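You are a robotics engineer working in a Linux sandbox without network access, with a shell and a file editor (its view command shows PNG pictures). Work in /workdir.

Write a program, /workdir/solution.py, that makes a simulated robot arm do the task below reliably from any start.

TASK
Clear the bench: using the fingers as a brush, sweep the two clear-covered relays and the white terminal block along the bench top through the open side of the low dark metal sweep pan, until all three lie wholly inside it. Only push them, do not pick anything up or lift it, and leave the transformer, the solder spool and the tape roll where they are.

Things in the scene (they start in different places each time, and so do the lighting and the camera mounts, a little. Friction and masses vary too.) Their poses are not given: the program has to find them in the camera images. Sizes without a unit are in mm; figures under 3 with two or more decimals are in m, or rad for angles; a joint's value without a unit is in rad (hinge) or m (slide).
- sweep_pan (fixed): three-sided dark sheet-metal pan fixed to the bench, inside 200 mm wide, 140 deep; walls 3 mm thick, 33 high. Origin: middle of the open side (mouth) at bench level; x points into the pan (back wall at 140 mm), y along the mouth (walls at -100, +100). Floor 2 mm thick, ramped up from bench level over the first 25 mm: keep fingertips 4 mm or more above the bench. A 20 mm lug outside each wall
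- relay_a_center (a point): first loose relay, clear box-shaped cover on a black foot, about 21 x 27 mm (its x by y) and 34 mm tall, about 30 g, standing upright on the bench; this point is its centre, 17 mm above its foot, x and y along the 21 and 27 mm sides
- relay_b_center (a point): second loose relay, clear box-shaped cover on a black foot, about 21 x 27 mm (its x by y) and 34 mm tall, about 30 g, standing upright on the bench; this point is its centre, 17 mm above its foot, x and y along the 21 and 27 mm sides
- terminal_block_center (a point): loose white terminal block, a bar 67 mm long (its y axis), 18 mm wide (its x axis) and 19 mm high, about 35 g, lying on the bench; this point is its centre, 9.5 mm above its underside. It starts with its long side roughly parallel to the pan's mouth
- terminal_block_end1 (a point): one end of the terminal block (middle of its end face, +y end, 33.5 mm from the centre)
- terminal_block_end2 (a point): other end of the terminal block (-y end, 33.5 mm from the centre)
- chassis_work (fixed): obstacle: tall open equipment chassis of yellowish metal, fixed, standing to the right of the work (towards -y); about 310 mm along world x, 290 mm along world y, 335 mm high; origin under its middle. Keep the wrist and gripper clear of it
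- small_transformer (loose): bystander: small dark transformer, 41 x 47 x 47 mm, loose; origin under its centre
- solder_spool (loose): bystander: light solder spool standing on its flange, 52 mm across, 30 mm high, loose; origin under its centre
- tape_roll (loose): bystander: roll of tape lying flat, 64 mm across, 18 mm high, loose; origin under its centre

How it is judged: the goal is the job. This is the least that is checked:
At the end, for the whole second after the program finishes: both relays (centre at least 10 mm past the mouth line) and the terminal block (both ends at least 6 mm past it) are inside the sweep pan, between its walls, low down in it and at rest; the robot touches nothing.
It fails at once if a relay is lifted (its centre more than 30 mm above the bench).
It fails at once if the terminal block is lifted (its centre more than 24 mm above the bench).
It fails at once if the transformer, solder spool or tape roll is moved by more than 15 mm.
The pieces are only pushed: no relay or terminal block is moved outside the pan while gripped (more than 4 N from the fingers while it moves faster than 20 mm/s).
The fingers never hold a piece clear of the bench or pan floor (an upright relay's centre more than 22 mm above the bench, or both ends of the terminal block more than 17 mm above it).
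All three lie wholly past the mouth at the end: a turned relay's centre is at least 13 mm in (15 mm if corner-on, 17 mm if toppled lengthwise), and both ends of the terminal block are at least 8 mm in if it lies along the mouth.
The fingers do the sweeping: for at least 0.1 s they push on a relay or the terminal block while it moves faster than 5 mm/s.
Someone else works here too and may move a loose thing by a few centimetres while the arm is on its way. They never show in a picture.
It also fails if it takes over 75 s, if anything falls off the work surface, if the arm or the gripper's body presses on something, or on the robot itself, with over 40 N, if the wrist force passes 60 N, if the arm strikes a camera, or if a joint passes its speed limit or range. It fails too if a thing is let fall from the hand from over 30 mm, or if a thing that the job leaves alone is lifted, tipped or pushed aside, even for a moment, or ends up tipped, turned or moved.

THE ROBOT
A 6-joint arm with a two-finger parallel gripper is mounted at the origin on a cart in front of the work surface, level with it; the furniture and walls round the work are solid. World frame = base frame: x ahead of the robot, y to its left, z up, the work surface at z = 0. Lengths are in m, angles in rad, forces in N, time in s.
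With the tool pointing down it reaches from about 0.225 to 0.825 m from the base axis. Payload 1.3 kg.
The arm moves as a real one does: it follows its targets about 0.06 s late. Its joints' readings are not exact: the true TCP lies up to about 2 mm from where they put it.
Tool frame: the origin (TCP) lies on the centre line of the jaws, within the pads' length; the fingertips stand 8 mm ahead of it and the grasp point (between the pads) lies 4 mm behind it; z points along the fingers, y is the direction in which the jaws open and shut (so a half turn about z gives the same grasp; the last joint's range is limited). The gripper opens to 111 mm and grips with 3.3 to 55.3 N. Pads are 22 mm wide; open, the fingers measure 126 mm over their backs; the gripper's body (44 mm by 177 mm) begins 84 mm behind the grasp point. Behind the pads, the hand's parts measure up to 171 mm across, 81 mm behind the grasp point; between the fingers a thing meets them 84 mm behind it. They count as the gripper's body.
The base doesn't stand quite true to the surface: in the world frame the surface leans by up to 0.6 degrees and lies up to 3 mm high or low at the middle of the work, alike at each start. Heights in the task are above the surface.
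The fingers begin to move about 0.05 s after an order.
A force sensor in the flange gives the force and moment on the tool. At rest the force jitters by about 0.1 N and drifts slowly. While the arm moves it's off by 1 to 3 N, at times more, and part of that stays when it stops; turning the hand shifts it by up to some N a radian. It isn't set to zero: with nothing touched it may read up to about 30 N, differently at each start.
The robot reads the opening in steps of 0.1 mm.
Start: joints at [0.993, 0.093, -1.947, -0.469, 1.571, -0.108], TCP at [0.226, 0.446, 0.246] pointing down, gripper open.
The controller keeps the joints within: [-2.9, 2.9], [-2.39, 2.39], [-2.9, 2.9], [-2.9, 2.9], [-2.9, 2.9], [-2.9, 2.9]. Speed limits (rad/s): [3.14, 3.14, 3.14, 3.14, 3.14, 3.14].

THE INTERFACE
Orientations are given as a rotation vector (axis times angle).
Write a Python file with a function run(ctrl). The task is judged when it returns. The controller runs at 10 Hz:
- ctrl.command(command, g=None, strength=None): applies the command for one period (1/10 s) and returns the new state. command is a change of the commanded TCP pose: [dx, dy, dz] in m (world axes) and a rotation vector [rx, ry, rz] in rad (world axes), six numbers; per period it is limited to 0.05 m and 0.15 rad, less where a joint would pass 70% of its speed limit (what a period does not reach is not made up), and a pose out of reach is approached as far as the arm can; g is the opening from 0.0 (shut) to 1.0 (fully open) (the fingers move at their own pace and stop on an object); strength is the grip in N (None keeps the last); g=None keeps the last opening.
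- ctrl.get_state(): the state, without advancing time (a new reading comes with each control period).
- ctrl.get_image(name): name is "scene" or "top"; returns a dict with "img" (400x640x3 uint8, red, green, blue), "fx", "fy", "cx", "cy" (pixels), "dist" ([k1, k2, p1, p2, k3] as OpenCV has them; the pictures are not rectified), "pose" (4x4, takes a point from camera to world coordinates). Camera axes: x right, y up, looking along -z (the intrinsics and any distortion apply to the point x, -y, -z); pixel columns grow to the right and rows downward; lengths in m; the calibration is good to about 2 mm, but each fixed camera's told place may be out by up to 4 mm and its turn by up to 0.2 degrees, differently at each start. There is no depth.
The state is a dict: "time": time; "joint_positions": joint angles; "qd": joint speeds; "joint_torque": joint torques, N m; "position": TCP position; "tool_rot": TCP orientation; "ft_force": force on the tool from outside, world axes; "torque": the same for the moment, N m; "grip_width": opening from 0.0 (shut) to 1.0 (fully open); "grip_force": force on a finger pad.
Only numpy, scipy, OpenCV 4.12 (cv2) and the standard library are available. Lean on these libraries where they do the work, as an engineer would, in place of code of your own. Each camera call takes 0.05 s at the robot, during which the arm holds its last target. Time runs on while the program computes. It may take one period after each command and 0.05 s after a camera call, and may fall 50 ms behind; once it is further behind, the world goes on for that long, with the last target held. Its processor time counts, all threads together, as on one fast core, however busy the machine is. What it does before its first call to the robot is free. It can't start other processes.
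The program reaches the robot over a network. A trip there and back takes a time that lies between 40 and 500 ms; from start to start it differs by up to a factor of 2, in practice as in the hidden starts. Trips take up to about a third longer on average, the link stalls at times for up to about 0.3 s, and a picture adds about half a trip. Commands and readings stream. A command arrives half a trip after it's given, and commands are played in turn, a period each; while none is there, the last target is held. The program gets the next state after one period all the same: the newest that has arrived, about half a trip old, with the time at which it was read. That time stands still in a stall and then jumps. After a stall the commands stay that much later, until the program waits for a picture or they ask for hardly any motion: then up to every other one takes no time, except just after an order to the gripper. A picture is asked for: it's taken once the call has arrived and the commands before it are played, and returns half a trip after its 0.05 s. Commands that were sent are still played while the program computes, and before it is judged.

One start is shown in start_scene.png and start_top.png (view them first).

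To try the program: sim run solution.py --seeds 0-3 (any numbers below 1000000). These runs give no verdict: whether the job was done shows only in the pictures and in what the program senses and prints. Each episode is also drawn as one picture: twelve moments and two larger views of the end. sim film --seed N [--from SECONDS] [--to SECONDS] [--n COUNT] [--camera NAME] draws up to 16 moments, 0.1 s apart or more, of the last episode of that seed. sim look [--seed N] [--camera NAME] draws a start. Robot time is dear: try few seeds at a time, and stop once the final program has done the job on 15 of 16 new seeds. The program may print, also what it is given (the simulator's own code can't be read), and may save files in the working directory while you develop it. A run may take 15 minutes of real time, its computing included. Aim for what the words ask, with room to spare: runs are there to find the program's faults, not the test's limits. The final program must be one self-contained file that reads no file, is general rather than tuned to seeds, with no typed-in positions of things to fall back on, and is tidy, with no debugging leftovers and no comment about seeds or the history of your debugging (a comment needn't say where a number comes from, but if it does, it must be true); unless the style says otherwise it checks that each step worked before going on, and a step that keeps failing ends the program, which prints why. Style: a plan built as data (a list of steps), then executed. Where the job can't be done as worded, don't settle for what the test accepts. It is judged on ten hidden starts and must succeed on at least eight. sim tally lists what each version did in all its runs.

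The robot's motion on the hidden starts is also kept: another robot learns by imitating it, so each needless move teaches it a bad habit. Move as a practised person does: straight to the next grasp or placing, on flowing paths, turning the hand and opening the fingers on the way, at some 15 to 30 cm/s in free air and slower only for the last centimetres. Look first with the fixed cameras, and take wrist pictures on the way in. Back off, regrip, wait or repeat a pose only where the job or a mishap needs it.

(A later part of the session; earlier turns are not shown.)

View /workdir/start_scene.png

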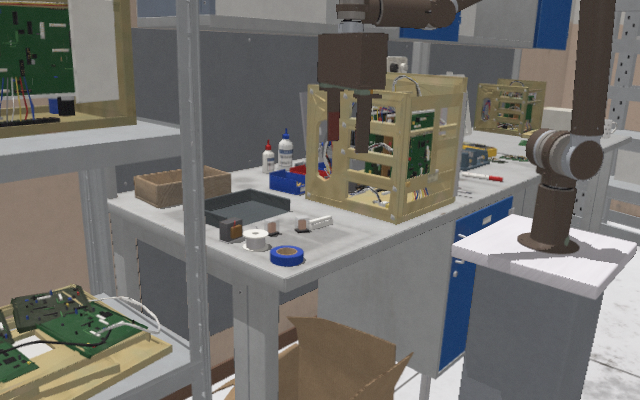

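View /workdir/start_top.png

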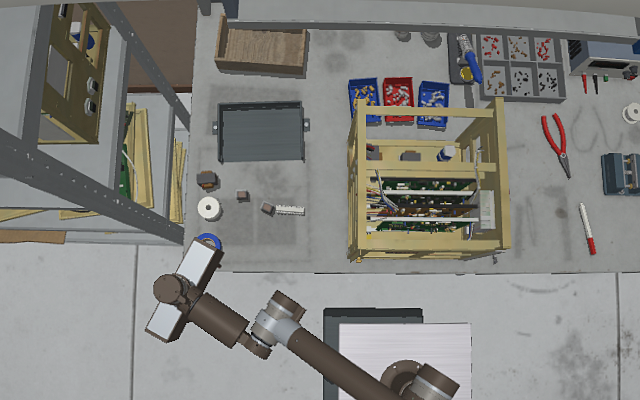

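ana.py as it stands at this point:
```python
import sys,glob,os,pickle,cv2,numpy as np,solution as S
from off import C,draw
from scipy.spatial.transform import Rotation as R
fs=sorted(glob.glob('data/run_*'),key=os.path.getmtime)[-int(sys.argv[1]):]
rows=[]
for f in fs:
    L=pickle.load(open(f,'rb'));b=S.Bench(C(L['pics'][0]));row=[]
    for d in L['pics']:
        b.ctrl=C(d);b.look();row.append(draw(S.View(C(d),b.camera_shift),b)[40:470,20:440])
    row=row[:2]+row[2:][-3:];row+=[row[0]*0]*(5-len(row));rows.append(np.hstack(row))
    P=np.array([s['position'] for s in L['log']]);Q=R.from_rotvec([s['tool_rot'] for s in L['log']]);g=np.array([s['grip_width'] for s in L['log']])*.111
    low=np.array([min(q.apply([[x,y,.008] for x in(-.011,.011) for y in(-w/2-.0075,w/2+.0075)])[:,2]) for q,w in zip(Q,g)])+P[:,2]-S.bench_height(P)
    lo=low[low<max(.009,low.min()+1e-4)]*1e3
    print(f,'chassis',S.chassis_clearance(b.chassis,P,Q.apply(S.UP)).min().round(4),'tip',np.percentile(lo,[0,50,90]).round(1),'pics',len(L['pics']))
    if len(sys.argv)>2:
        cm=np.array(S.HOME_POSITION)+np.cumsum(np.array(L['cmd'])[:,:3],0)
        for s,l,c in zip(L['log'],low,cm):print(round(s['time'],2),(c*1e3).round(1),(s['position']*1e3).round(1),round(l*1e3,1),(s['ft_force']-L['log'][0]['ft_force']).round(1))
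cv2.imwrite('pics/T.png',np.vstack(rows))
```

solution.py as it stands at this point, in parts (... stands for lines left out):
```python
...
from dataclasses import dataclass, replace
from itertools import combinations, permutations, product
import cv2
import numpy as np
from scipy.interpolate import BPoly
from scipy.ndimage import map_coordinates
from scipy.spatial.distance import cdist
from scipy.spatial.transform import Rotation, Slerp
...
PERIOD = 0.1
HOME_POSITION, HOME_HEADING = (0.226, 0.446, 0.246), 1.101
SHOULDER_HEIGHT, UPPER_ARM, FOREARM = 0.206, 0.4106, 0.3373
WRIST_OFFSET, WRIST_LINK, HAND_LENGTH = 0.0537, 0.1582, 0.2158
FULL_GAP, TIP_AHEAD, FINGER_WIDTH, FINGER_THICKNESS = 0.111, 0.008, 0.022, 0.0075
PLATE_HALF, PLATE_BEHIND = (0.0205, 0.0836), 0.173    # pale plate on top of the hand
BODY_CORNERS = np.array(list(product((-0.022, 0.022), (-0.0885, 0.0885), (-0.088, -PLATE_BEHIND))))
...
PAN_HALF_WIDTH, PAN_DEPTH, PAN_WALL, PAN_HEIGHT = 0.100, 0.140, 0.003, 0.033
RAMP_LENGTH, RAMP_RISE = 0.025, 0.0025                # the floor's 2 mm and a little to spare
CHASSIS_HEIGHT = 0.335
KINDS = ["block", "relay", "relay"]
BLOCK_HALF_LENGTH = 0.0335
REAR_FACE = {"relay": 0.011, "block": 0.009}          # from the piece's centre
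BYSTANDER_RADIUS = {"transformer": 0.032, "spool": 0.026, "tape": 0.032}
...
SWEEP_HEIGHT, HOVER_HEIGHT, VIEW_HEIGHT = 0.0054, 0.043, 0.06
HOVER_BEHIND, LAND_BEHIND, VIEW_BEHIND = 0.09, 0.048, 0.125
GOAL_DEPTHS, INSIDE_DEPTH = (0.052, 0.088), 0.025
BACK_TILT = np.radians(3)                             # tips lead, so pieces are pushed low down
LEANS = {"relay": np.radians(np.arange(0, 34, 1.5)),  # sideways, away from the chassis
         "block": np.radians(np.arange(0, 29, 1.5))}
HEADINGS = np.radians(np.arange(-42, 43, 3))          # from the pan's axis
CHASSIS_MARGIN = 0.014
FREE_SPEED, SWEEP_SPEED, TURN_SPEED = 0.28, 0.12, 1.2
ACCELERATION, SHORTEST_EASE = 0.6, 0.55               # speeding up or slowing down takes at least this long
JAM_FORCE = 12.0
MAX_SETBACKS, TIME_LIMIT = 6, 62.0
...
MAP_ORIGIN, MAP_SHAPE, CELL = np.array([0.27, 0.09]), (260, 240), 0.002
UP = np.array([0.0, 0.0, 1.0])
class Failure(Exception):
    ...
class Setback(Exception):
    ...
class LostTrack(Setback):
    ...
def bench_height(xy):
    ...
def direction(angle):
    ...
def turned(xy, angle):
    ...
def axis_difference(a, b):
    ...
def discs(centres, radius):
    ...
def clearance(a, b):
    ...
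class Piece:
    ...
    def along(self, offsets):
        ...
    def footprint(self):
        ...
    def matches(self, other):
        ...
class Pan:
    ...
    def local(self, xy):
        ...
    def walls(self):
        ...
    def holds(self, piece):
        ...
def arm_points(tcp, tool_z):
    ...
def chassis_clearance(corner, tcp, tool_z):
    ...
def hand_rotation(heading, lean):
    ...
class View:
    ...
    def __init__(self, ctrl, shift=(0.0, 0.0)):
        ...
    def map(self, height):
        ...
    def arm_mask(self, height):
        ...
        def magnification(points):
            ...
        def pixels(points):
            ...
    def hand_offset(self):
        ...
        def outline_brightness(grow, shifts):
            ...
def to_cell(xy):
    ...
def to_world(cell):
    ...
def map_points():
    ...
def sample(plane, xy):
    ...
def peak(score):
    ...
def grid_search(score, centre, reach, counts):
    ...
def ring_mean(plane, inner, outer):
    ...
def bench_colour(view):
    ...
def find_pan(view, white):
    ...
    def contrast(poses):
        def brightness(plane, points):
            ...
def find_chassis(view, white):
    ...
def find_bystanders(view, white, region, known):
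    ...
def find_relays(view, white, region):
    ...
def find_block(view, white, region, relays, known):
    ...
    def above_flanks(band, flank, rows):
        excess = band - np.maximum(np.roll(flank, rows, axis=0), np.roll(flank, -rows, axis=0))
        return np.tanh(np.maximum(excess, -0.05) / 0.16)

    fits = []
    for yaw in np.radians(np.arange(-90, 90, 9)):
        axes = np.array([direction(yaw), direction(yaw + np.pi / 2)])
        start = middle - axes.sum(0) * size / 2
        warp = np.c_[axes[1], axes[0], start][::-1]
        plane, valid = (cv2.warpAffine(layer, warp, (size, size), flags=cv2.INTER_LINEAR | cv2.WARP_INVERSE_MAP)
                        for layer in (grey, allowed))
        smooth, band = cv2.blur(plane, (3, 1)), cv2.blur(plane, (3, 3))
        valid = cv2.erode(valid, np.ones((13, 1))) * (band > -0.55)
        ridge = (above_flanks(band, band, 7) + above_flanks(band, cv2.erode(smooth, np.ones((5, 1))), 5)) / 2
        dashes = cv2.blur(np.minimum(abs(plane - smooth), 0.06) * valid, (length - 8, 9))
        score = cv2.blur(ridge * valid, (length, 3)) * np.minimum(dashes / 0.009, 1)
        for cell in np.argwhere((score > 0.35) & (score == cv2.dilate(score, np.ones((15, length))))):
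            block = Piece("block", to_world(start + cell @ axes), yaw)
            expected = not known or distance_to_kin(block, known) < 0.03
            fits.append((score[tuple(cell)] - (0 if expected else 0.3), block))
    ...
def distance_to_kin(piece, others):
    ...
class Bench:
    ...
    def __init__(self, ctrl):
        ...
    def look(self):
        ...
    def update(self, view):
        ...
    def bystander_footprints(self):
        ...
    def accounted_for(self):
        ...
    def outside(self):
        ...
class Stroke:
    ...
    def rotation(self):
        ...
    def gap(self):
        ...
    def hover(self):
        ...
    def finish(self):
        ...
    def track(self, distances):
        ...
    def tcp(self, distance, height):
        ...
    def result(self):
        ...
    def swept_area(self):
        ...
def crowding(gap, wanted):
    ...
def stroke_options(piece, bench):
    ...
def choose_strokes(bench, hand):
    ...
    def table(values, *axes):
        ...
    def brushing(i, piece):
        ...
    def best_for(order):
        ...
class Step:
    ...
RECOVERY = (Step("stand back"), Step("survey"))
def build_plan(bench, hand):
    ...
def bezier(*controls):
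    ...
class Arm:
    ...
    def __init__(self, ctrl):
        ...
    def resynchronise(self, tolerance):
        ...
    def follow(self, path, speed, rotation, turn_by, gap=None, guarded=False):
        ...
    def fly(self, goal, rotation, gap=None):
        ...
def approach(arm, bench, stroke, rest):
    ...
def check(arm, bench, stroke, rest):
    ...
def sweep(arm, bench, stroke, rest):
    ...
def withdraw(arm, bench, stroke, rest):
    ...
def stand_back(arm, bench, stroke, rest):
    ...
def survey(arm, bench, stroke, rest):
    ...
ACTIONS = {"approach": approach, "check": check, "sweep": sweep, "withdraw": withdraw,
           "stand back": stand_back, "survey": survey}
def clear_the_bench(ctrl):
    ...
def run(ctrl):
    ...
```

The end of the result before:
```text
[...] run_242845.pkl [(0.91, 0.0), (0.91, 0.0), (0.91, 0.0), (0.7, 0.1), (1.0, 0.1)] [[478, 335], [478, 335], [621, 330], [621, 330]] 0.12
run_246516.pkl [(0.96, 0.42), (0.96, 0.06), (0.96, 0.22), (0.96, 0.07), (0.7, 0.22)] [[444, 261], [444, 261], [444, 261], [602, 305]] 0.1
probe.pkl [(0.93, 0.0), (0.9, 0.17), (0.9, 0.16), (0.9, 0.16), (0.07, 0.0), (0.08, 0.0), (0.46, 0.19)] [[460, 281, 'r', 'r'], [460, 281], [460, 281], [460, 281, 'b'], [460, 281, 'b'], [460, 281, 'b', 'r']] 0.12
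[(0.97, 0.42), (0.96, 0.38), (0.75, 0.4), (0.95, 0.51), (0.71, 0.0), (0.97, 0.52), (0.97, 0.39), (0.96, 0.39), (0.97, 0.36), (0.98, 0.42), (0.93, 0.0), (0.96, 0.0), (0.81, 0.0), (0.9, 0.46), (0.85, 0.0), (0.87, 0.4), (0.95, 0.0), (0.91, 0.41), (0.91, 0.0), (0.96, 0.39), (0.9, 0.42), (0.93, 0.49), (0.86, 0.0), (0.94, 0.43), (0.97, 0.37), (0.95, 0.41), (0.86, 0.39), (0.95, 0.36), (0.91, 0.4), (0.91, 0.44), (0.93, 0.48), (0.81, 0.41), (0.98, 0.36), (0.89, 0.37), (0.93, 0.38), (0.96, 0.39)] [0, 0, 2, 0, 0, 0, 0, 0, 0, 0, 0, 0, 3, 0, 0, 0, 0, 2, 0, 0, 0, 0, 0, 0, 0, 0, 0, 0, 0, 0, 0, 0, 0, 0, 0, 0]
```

```bash
cd /workdir; sed -i 's/(0 if expected else 0.3)/(0 if expected else 0.27)/' solution.py; cat solution.py wrap.txt > dev.py; sim run dev.py --seeds 106
python3 - <<'E'
t=open('dev2.py').read();t=t[t.index('_n=[0]'):].replace("globals()['JAM_FORCE']=1.5;r=sweep(arm,bench,stroke,rest);globals()['JAM_FORCE']=12;return r","globals()['JAM_FORCE']=1.0\n        try:return sweep(arm,bench,stroke,rest)\n        finally:globals()['JAM_FORCE']=12")
open('dev2.py','w').write(open('dev.py').read()+'\n'+t)
E
sim run dev2.py --seeds 52; python3 ana.py 2
```

View /workdir/pics/T.png

```text
seed 106: ran (18.18 s, 0.56 s of it while the program computed)
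  peaks (forces smoothed over 0.04 s; joint_speed as a share of its limit): {'wrist_N': 4.51, 'joint_speed': 0.28}
  printed:
    0.3 [('relay', [0.485, 0.384], [2.0, 0.0], [52.0, 60.0]), ('relay', [0.436, 0.323], [8.0, 9.0], [52.0, 19.0]), ('block', [0.484, 0.267], [8.0, 26.0], [52.0, -43.0])]
    Planning again: the block is not where it was.
    2.6 [('relay', [0.485, 0.384], [2.0, 0.0], [52.0, 60.0]), ('relay', [0.436, 0.323], [8.0, 9.0], [52.0, 19.0]), ('block', [0.488, 0.265], [11.0, 29.0], [52.0, -37.0])]
    Done; seen past the pan's mouth: relay 50 mm, relay 47 mm, block 51 mm.
    [('relay', [50.0, 20.0]), ('relay', [47.0, 59.0]), ('block', [51.0, -41.0])]
    file 207131
seed 106 drawn, picture: /workdir/pics/film_32_106.png
1 run
seed 52: ran (25.74 s, 1.04 s of it while the program computed)
  peaks (forces smoothed over 0.04 s; joint_speed as a share of its limit): {'wrist_N': 3.59, 'joint_speed': 0.28}
  printed:
    0.3 [('block', [0.431, 0.343], [-1.0, 2.0], [52.0, 4.0]), ('relay', [0.421, 0.383], [5.0, 0.0], [52.0, 63.0]), ('relay', [0.453, 0.285], [-4.0, 15.0], [52.0, -63.0])]
    Planning again: 2 of the pieces are outside the pan, not 1.
    11.5 [('relay', [0.454, 0.285], [-4.0, 15.0], [52.0, -63.0]), ('relay', [0.54, 0.389], [8.0, 0.0], [52.0, 63.0])]
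    Planning again: the fingers met resistance behind the relay.
    14.1 [('relay', [0.54, 0.389], [8.0, 0.0], [52.0, 64.0]), ('relay', [0.453, 0.285], [-4.0, 15.0], [52.0, -63.0])]
    Done; seen past the pan's mouth: relay 48 mm, relay 52 mm, block 54 mm.
    [('relay', [48.0, 62.0]), ('relay', [52.0, -62.0]), ('block', [54.0, 3.0])]
    file 229726
seed 52 drawn, picture: /workdir/pics/film_33_52.png
1 run
data/run_207131.pkl chassis 0.0136 tip [5.5 6.3 8.1] pics 5
data/run_229726.pkl chassis 0.0084 tip [4.5 6.1 8.1] pics 8
```

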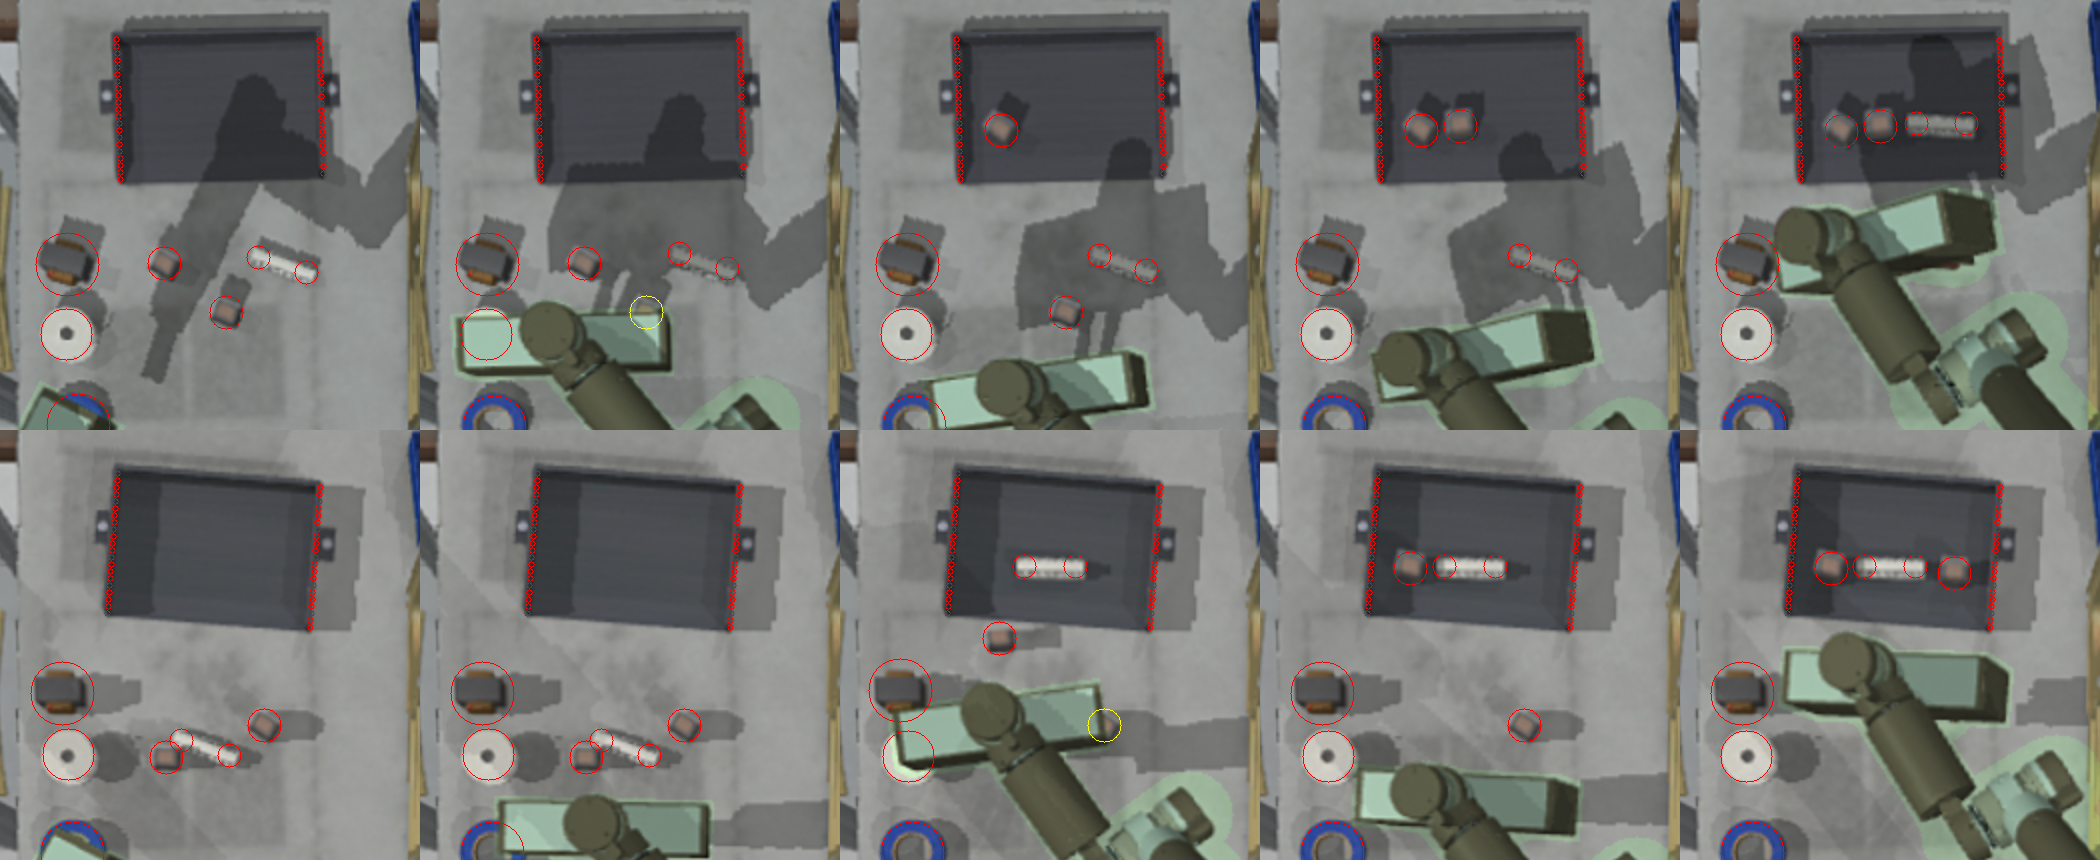

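```bash
cd /workdir; python3 - <<'E'
import pickle,numpy as np
for f in('207131','217503','210923'):
    L=pickle.load(open(f'data/run_{f}.pkl','rb'))['log'];t=np.array([s['time'] for s in L]);P=np.array([s['position'] for s in L]);dt=np.diff(t)
    print(f,'stalls',[(round(t[i],2),(P[i]*1e3).round().tolist()) for i in np.flatnonzero(dt<.03)])
    print('  speeds',(np.linalg.norm(np.diff(P,axis=0),axis=1)/np.maximum(dt,.01))[:18].round(2).tolist())
E
sim run solution.py --seeds 200-207
```

```text
207131 stalls [(np.float64(0.81), [230.0, 445.0, 242.0]), (np.float64(3.44), [423.0, 383.0, 16.0]), (np.float64(3.44), [423.0, 383.0, 16.0])]
  speeds [0.0, 0.01, 0.04, 0.04, 0.0, 0.15, 0.07, 0.26, 0.27, 0.22, 0.24, 0.24, 0.24, 0.23, 0.21, 0.18, 0.08, 0.02]
217503 stalls []
  speeds [0.0, 0.0, 0.04, 0.04, 0.13, 0.19, 0.21, 0.24, 0.25, 0.25, 0.25, 0.24, 0.21, 0.18, 0.13, 0.05, 0.01, 0.0]
210923 stalls [(np.float64(11.95), [373.0, 275.0, 48.0])]
  speeds [0.0, 0.01, 0.04, 0.04, 0.11, 0.16, 0.17, 0.19, 0.2, 0.19, 0.19, 0.19, 0.19, 0.19, 0.18, 0.16, 0.13, 0.1]
seed 200: ran (18.2 s, 0.53 s of it while the program computed)
  peaks (forces smoothed over 0.04 s; joint_speed as a share of its limit): {'wrist_N': 1.3, 'joint_speed': 0.26}
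  printed:
    Done; seen past the pan's mouth: relay 52 mm, relay 52 mm, block 57 mm.
seed 201: ran (18.52 s, 0.52 s of it while the program computed)
  peaks (forces smoothed over 0.04 s; joint_speed as a share of its limit): {'wrist_N': 1.93, 'joint_speed': 0.26}
  printed:
    Done; seen past the pan's mouth: relay 52 mm, relay 51 mm, block 87 mm.
seed 202: ran (17.44 s, 0.54 s of it while the program computed)
  peaks (forces smoothed over 0.04 s; joint_speed as a share of its limit): {'wrist_N': 1.43, 'joint_speed': 0.23}
  printed:
    Done; seen past the pan's mouth: relay 51 mm, relay 53 mm, block 57 mm.
seed 203: ran (17.59 s, 0.58 s of it while the program computed)
  peaks (forces smoothed over 0.04 s; joint_speed as a share of its limit): {'wrist_N': 1.38, 'joint_speed': 0.26}; upsets: ['relay_a was moved 23 mm at 1.6 s']
  printed:
    Planning again: the relay is not where it was.
    Done; seen past the pan's mouth: relay 49 mm, relay 52 mm, block 53 mm.
seed 204: ran (17.82 s, 0.47 s of it while the program computed)
  peaks (forces smoothed over 0.04 s; joint_speed as a share of its limit): {'wrist_N': 1.38, 'joint_speed': 0.26}
  printed:
    Done; seen past the pan's mouth: relay 51 mm, relay 52 mm, block 90 mm.
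seed 205: ran (18.36 s, 0.6 s of it while the program computed)
  peaks (forces smoothed over 0.04 s; joint_speed as a share of its limit): {'wrist_N': 1.81, 'joint_speed': 0.25}; upsets: ['relay_a was moved 21 mm at 1.8 s']
  printed:
    Planning again: the relay is not where it was.
    Done; seen past the pan's mouth: relay 55 mm, relay 50 mm, block 55 mm.
seed 206: ran (17.93 s, 0.69 s of it while the program computed)
  peaks (forces smoothed over 0.04 s; joint_speed as a share of its limit): {'wrist_N': 1.25, 'joint_speed': 0.23}; upsets: ['relay_a was moved 22 mm at 2.3 s']
  printed:
    Planning again: the relay is not where it was.
    Done; seen past the pan's mouth: relay 49 mm, relay 51 mm, block 54 mm.
seed 207: ran (16.82 s, 0.68 s of it while the program computed)
  peaks (forces smoothed over 0.04 s; joint_speed as a share of its limit): {'wrist_N': 1.39, 'joint_speed': 0.25}; upsets: ['relay_a was moved 16 mm at 1.4 s']
  printed:
    Planning again: the relay is not where it was.
    Done; seen past the pan's mouth: relay 52 mm, relay 51 mm, block 54 mm.
seed 200 drawn, picture: /workdir/pics/film_41_200.png
seed 201 drawn, picture: /workdir/pics/film_41_201.png
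seed 202 drawn, picture: /workdir/pics/film_41_202.png
seed 203 drawn, picture: /workdir/pics/film_41_203.png
seed 204 drawn, picture: /workdir/pics/film_41_204.png
seed 205 drawn, picture: /workdir/pics/film_41_205.png
seed 206 drawn, picture: /workdir/pics/film_41_206.png
seed 207 drawn, picture: /workdir/pics/film_41_207.png
8 run
```

```bash
cd /workdir; sim run solution.py --seeds 208-215 | grep -v drawn; python3 - <<'E'
import cv2,glob,numpy as np
o=[]
for s in range(200,216):
    im=cv2.imread(glob.glob(f'pics/film_*_{s}.png')[0]);H=im.shape[0]
    t=cv2.resize(im[H-360:H-150,150:345],None,fx=1.5,fy=1.5,interpolation=cv2.INTER_CUBIC);c=cv2.resize(im[H-250:H-145,760:900],(292,219),interpolation=cv2.INTER_CUBIC)
    t=np.vstack([t[:,:292],c]);cv2.putText(t,str(s),(5,22),0,.7,(0,255,255),2);o.append(t)
o+=[o[0]*0]*2
cv2.imwrite('pics/T.png',np.vstack([np.hstack(o[i:i+6]) for i in(0,6,12)]))
E
```

View /workdir/pics/T.png

```text
seed 208: ran (17.83 s, 0.5 s of it while the program computed)
  peaks (forces smoothed over 0.04 s; joint_speed as a share of its limit): {'wrist_N': 1.37, 'joint_speed': 0.26}
  printed:
    Done; seen past the pan's mouth: relay 52 mm, relay 51 mm, block 52 mm.
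seed 209: ran (17.91 s, 0.47 s of it while the program computed)
  peaks (forces smoothed over 0.04 s; joint_speed as a share of its limit): {'wrist_N': 1.24, 'joint_speed': 0.26}
  printed:
    Done; seen past the pan's mouth: relay 50 mm, relay 51 mm, block 55 mm.
seed 210: ran (18.67 s, 0.63 s of it while the program computed)
  peaks (forces smoothed over 0.04 s; joint_speed as a share of its limit): {'wrist_N': 1.64, 'joint_speed': 0.24}; upsets: ['relay_a was moved 23 mm at 1.9 s']
  printed:
    Planning again: the relay is not where it was.
    Done; seen past the pan's mouth: relay 86 mm, relay 50 mm, block 50 mm.
seed 211: ran (18.07 s, 0.63 s of it while the program computed)
  peaks (forces smoothed over 0.04 s; joint_speed as a share of its limit): {'wrist_N': 1.42, 'joint_speed': 0.24}; upsets: ['relay_a was moved 22 mm at 1.7 s']
  printed:
    Planning again: the relay is not where it was.
    Planning again: the block is not where it was.
    Done; seen past the pan's mouth: relay 84 mm, relay 50 mm, block 51 mm.
seed 212: ran (17.83 s, 0.53 s of it while the program computed)
  peaks (forces smoothed over 0.04 s; joint_speed as a share of its limit): {'wrist_N': 1.47, 'joint_speed': 0.25}
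  printed:
    Done; seen past the pan's mouth: relay 52 mm, relay 52 mm, block 51 mm.
seed 213: ran (16.44 s, 0.57 s of it while the program computed)
  peaks (forces smoothed over 0.04 s; joint_speed as a share of its limit): {'wrist_N': 1.39, 'joint_speed': 0.24}
  printed:
    Done; seen past the pan's mouth: relay 53 mm, relay 52 mm, block 53 mm.
seed 214: ran (16.92 s, 0.68 s of it while the program computed)
  peaks (forces smoothed over 0.04 s; joint_speed as a share of its limit): {'wrist_N': 2.42, 'joint_speed': 0.25}; upsets: ['relay_a was moved 24 mm at 1.4 s']
  printed:
    Planning again: the block is not where it was.
    Planning again: the block is not where it was.
    Done; seen past the pan's mouth: relay 51 mm, relay 52 mm, block 54 mm.
seed 215: ran (17.84 s, 0.54 s of it while the program computed)
  peaks (forces smoothed over 0.04 s; joint_speed as a share of its limit): {'wrist_N': 1.53, 'joint_speed': 0.25}; upsets: ['relay_a was moved 25 mm at 1.1 s']
  printed:
    Planning again: the relay is not where it was.
    Done; seen past the pan's mouth: relay 50 mm, relay 48 mm, block 50 mm.
8 run
```

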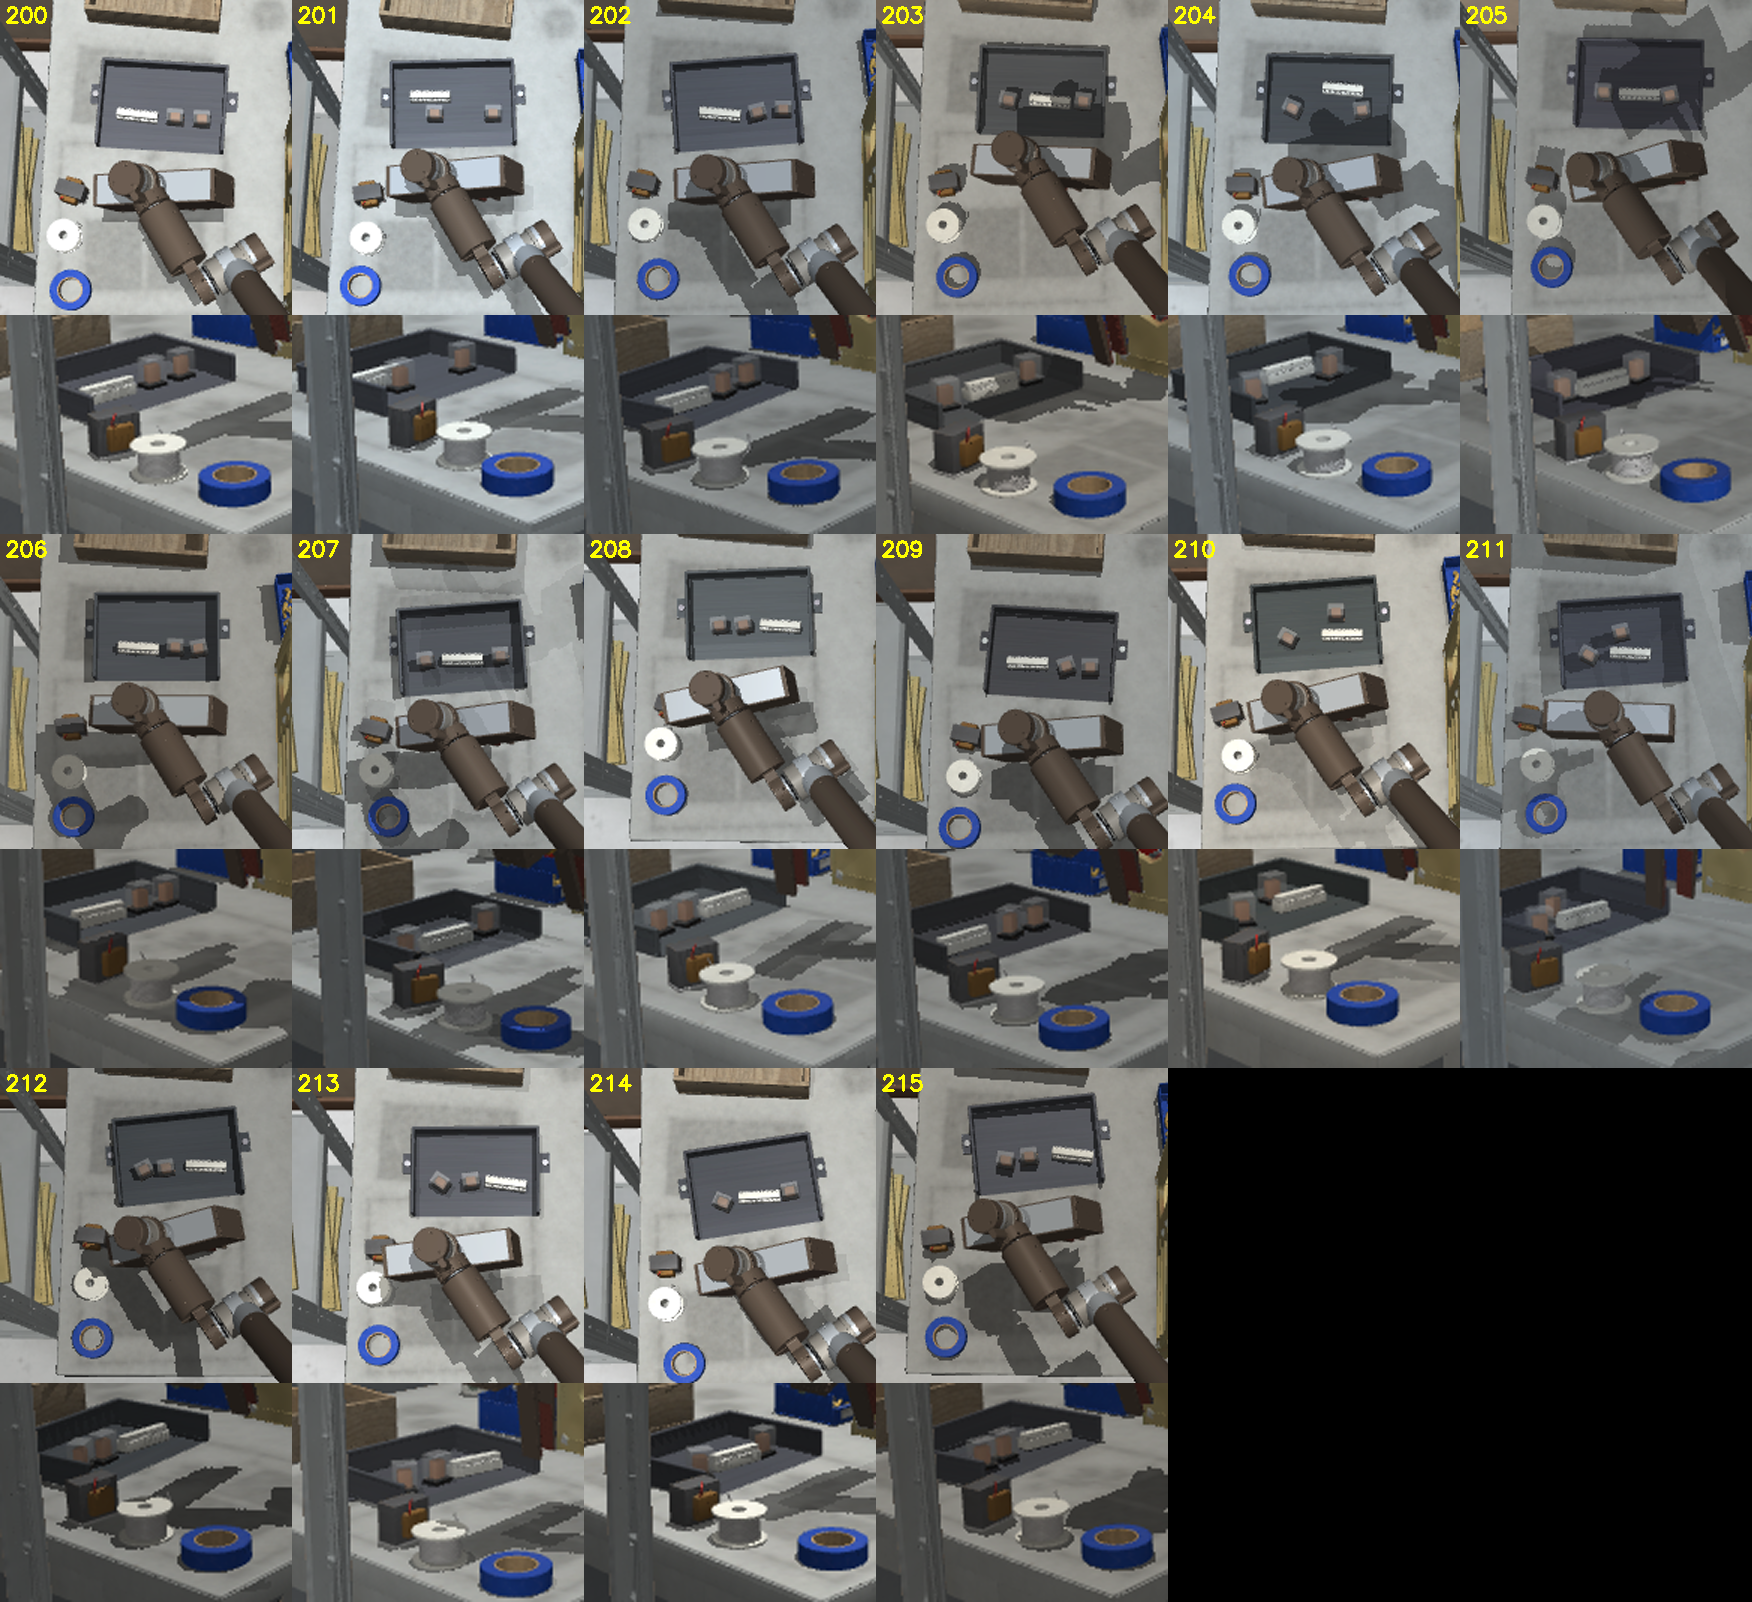

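```bash
cd /workdir; for s in 211 214; do f=$(sim film --seed $s --from 0 --to 13.5 --n 16 --camera top | awk '{print $2}'); cp $f pics/f$s.png; done; python3 - <<'E'
import cv2,numpy as np
o=[]
for s in(211,214):
    im=cv2.imread(f'pics/f{s}.png');h,w=im.shape[0]//4,im.shape[1]//4
    T=[cv2.resize(im[r*h+int(.22*h):r*h+int(.68*h),c*w+int(.28*w):c*w+int(.55*w)],(240,290),interpolation=cv2.INTER_CUBIC) for r in range(4) for c in range(4)]
    o+=[np.hstack(T[:8]),np.hstack(T[8:])]
cv2.imwrite('pics/T.png',np.vstack(o))
E
sim tally solution.py | tail -30; grep -niE 'seed|debug|pickle|open\(|hidden\b.*bench|forget' solution.py; awk 'length>120' solution.py | wc -l
```

View /workdir/pics/T.png

```text
versions 1-1: 6 runs
version 2, probe.py: 1 runs, on seeds 2; peak wrist force 11 N, highest fall 0 mm, largest shift of a thing to be left alone 0 mm
version 3, probe2.py: 1 runs, on seeds 5; peak wrist force 14 N, highest fall 0 mm, largest shift of a thing to be left alone 0 mm
version 4, dev.py: 2 runs, on seeds 2-3; peak wrist force 1 N, highest fall 0 mm, largest shift of a thing to be left alone 0 mm
version 5, dev.py: 4 runs, on seeds 3-6; peak wrist force 2 N, highest fall 0 mm, largest shift of a thing to be left alone 0 mm
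version 6, dev.py: 4 runs, on seeds 20,33,41,53; peak wrist force 5 N, highest fall 0 mm, largest shift of a thing to be left alone 0 mm
version 7, dev.py: 2 runs, on seeds 20,36; peak wrist force 2 N, highest fall 0 mm, largest shift of a thing to be left alone 0 mm
version 8, dev2.py: 1 runs, on seeds 23; peak wrist force 3 N, highest fall 0 mm, largest shift of a thing to be left alone 0 mm
version 9, solution.py: 8 runs, on seeds 100-107; peak wrist force 5 N, highest fall 0 mm, largest shift of a thing to be left alone 0 mm
version 10, dev.py: 2 runs, on seeds 106-107; peak wrist force 4 N, highest fall 0 mm, largest shift of a thing to be left alone 0 mm
version 11, dev.py: 1 runs, on seeds 106; peak wrist force 4 N, highest fall 0 mm, largest shift of a thing to be left alone 0 mm
version 12, dev2.py: 1 runs, on seeds 52; peak wrist force 4 N, highest fall 0 mm, largest shift of a thing to be left alone 0 mm
version 13, solution.py as it stands: 16 runs, on seeds 200-215; peak wrist force 2 N, highest fall 0 mm, largest shift of a thing to be left alone 0 mm
0
```

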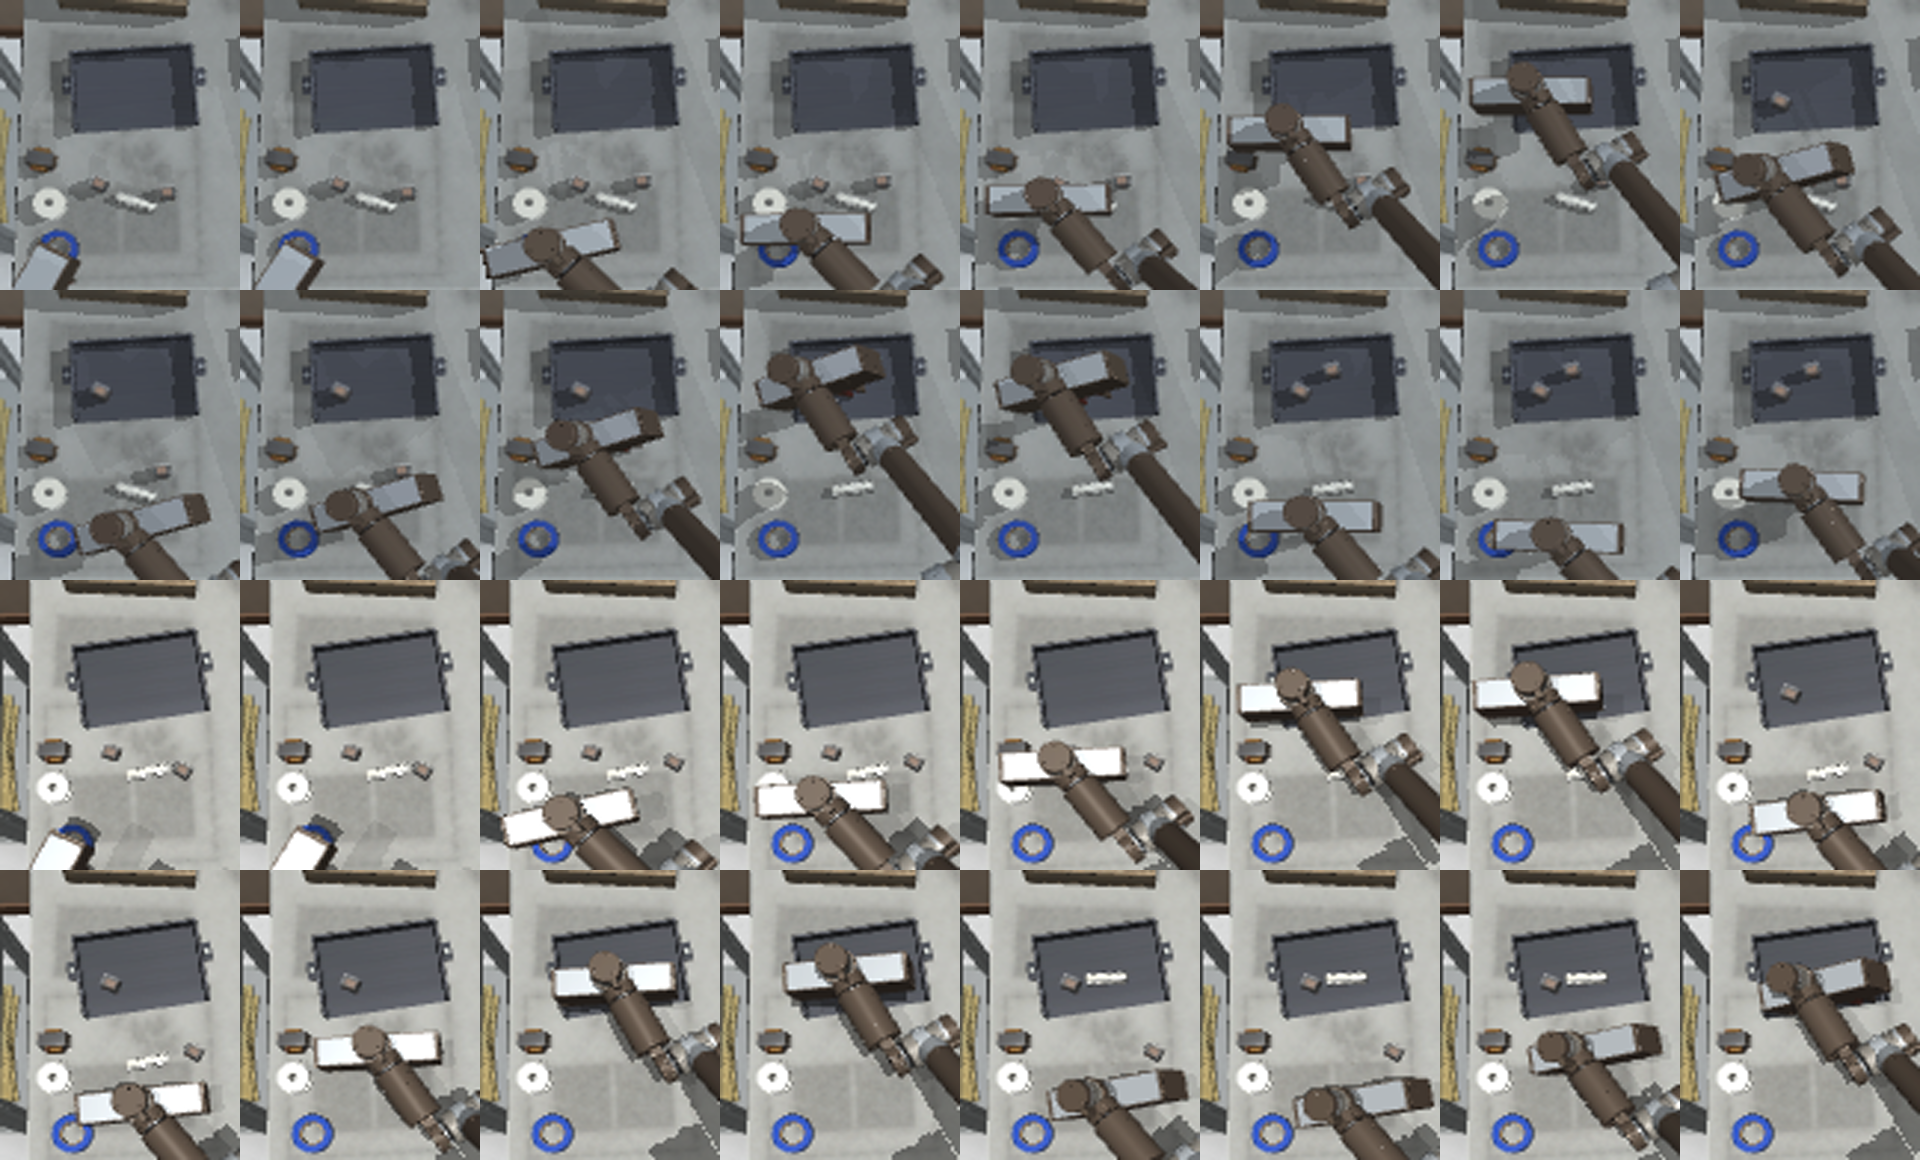

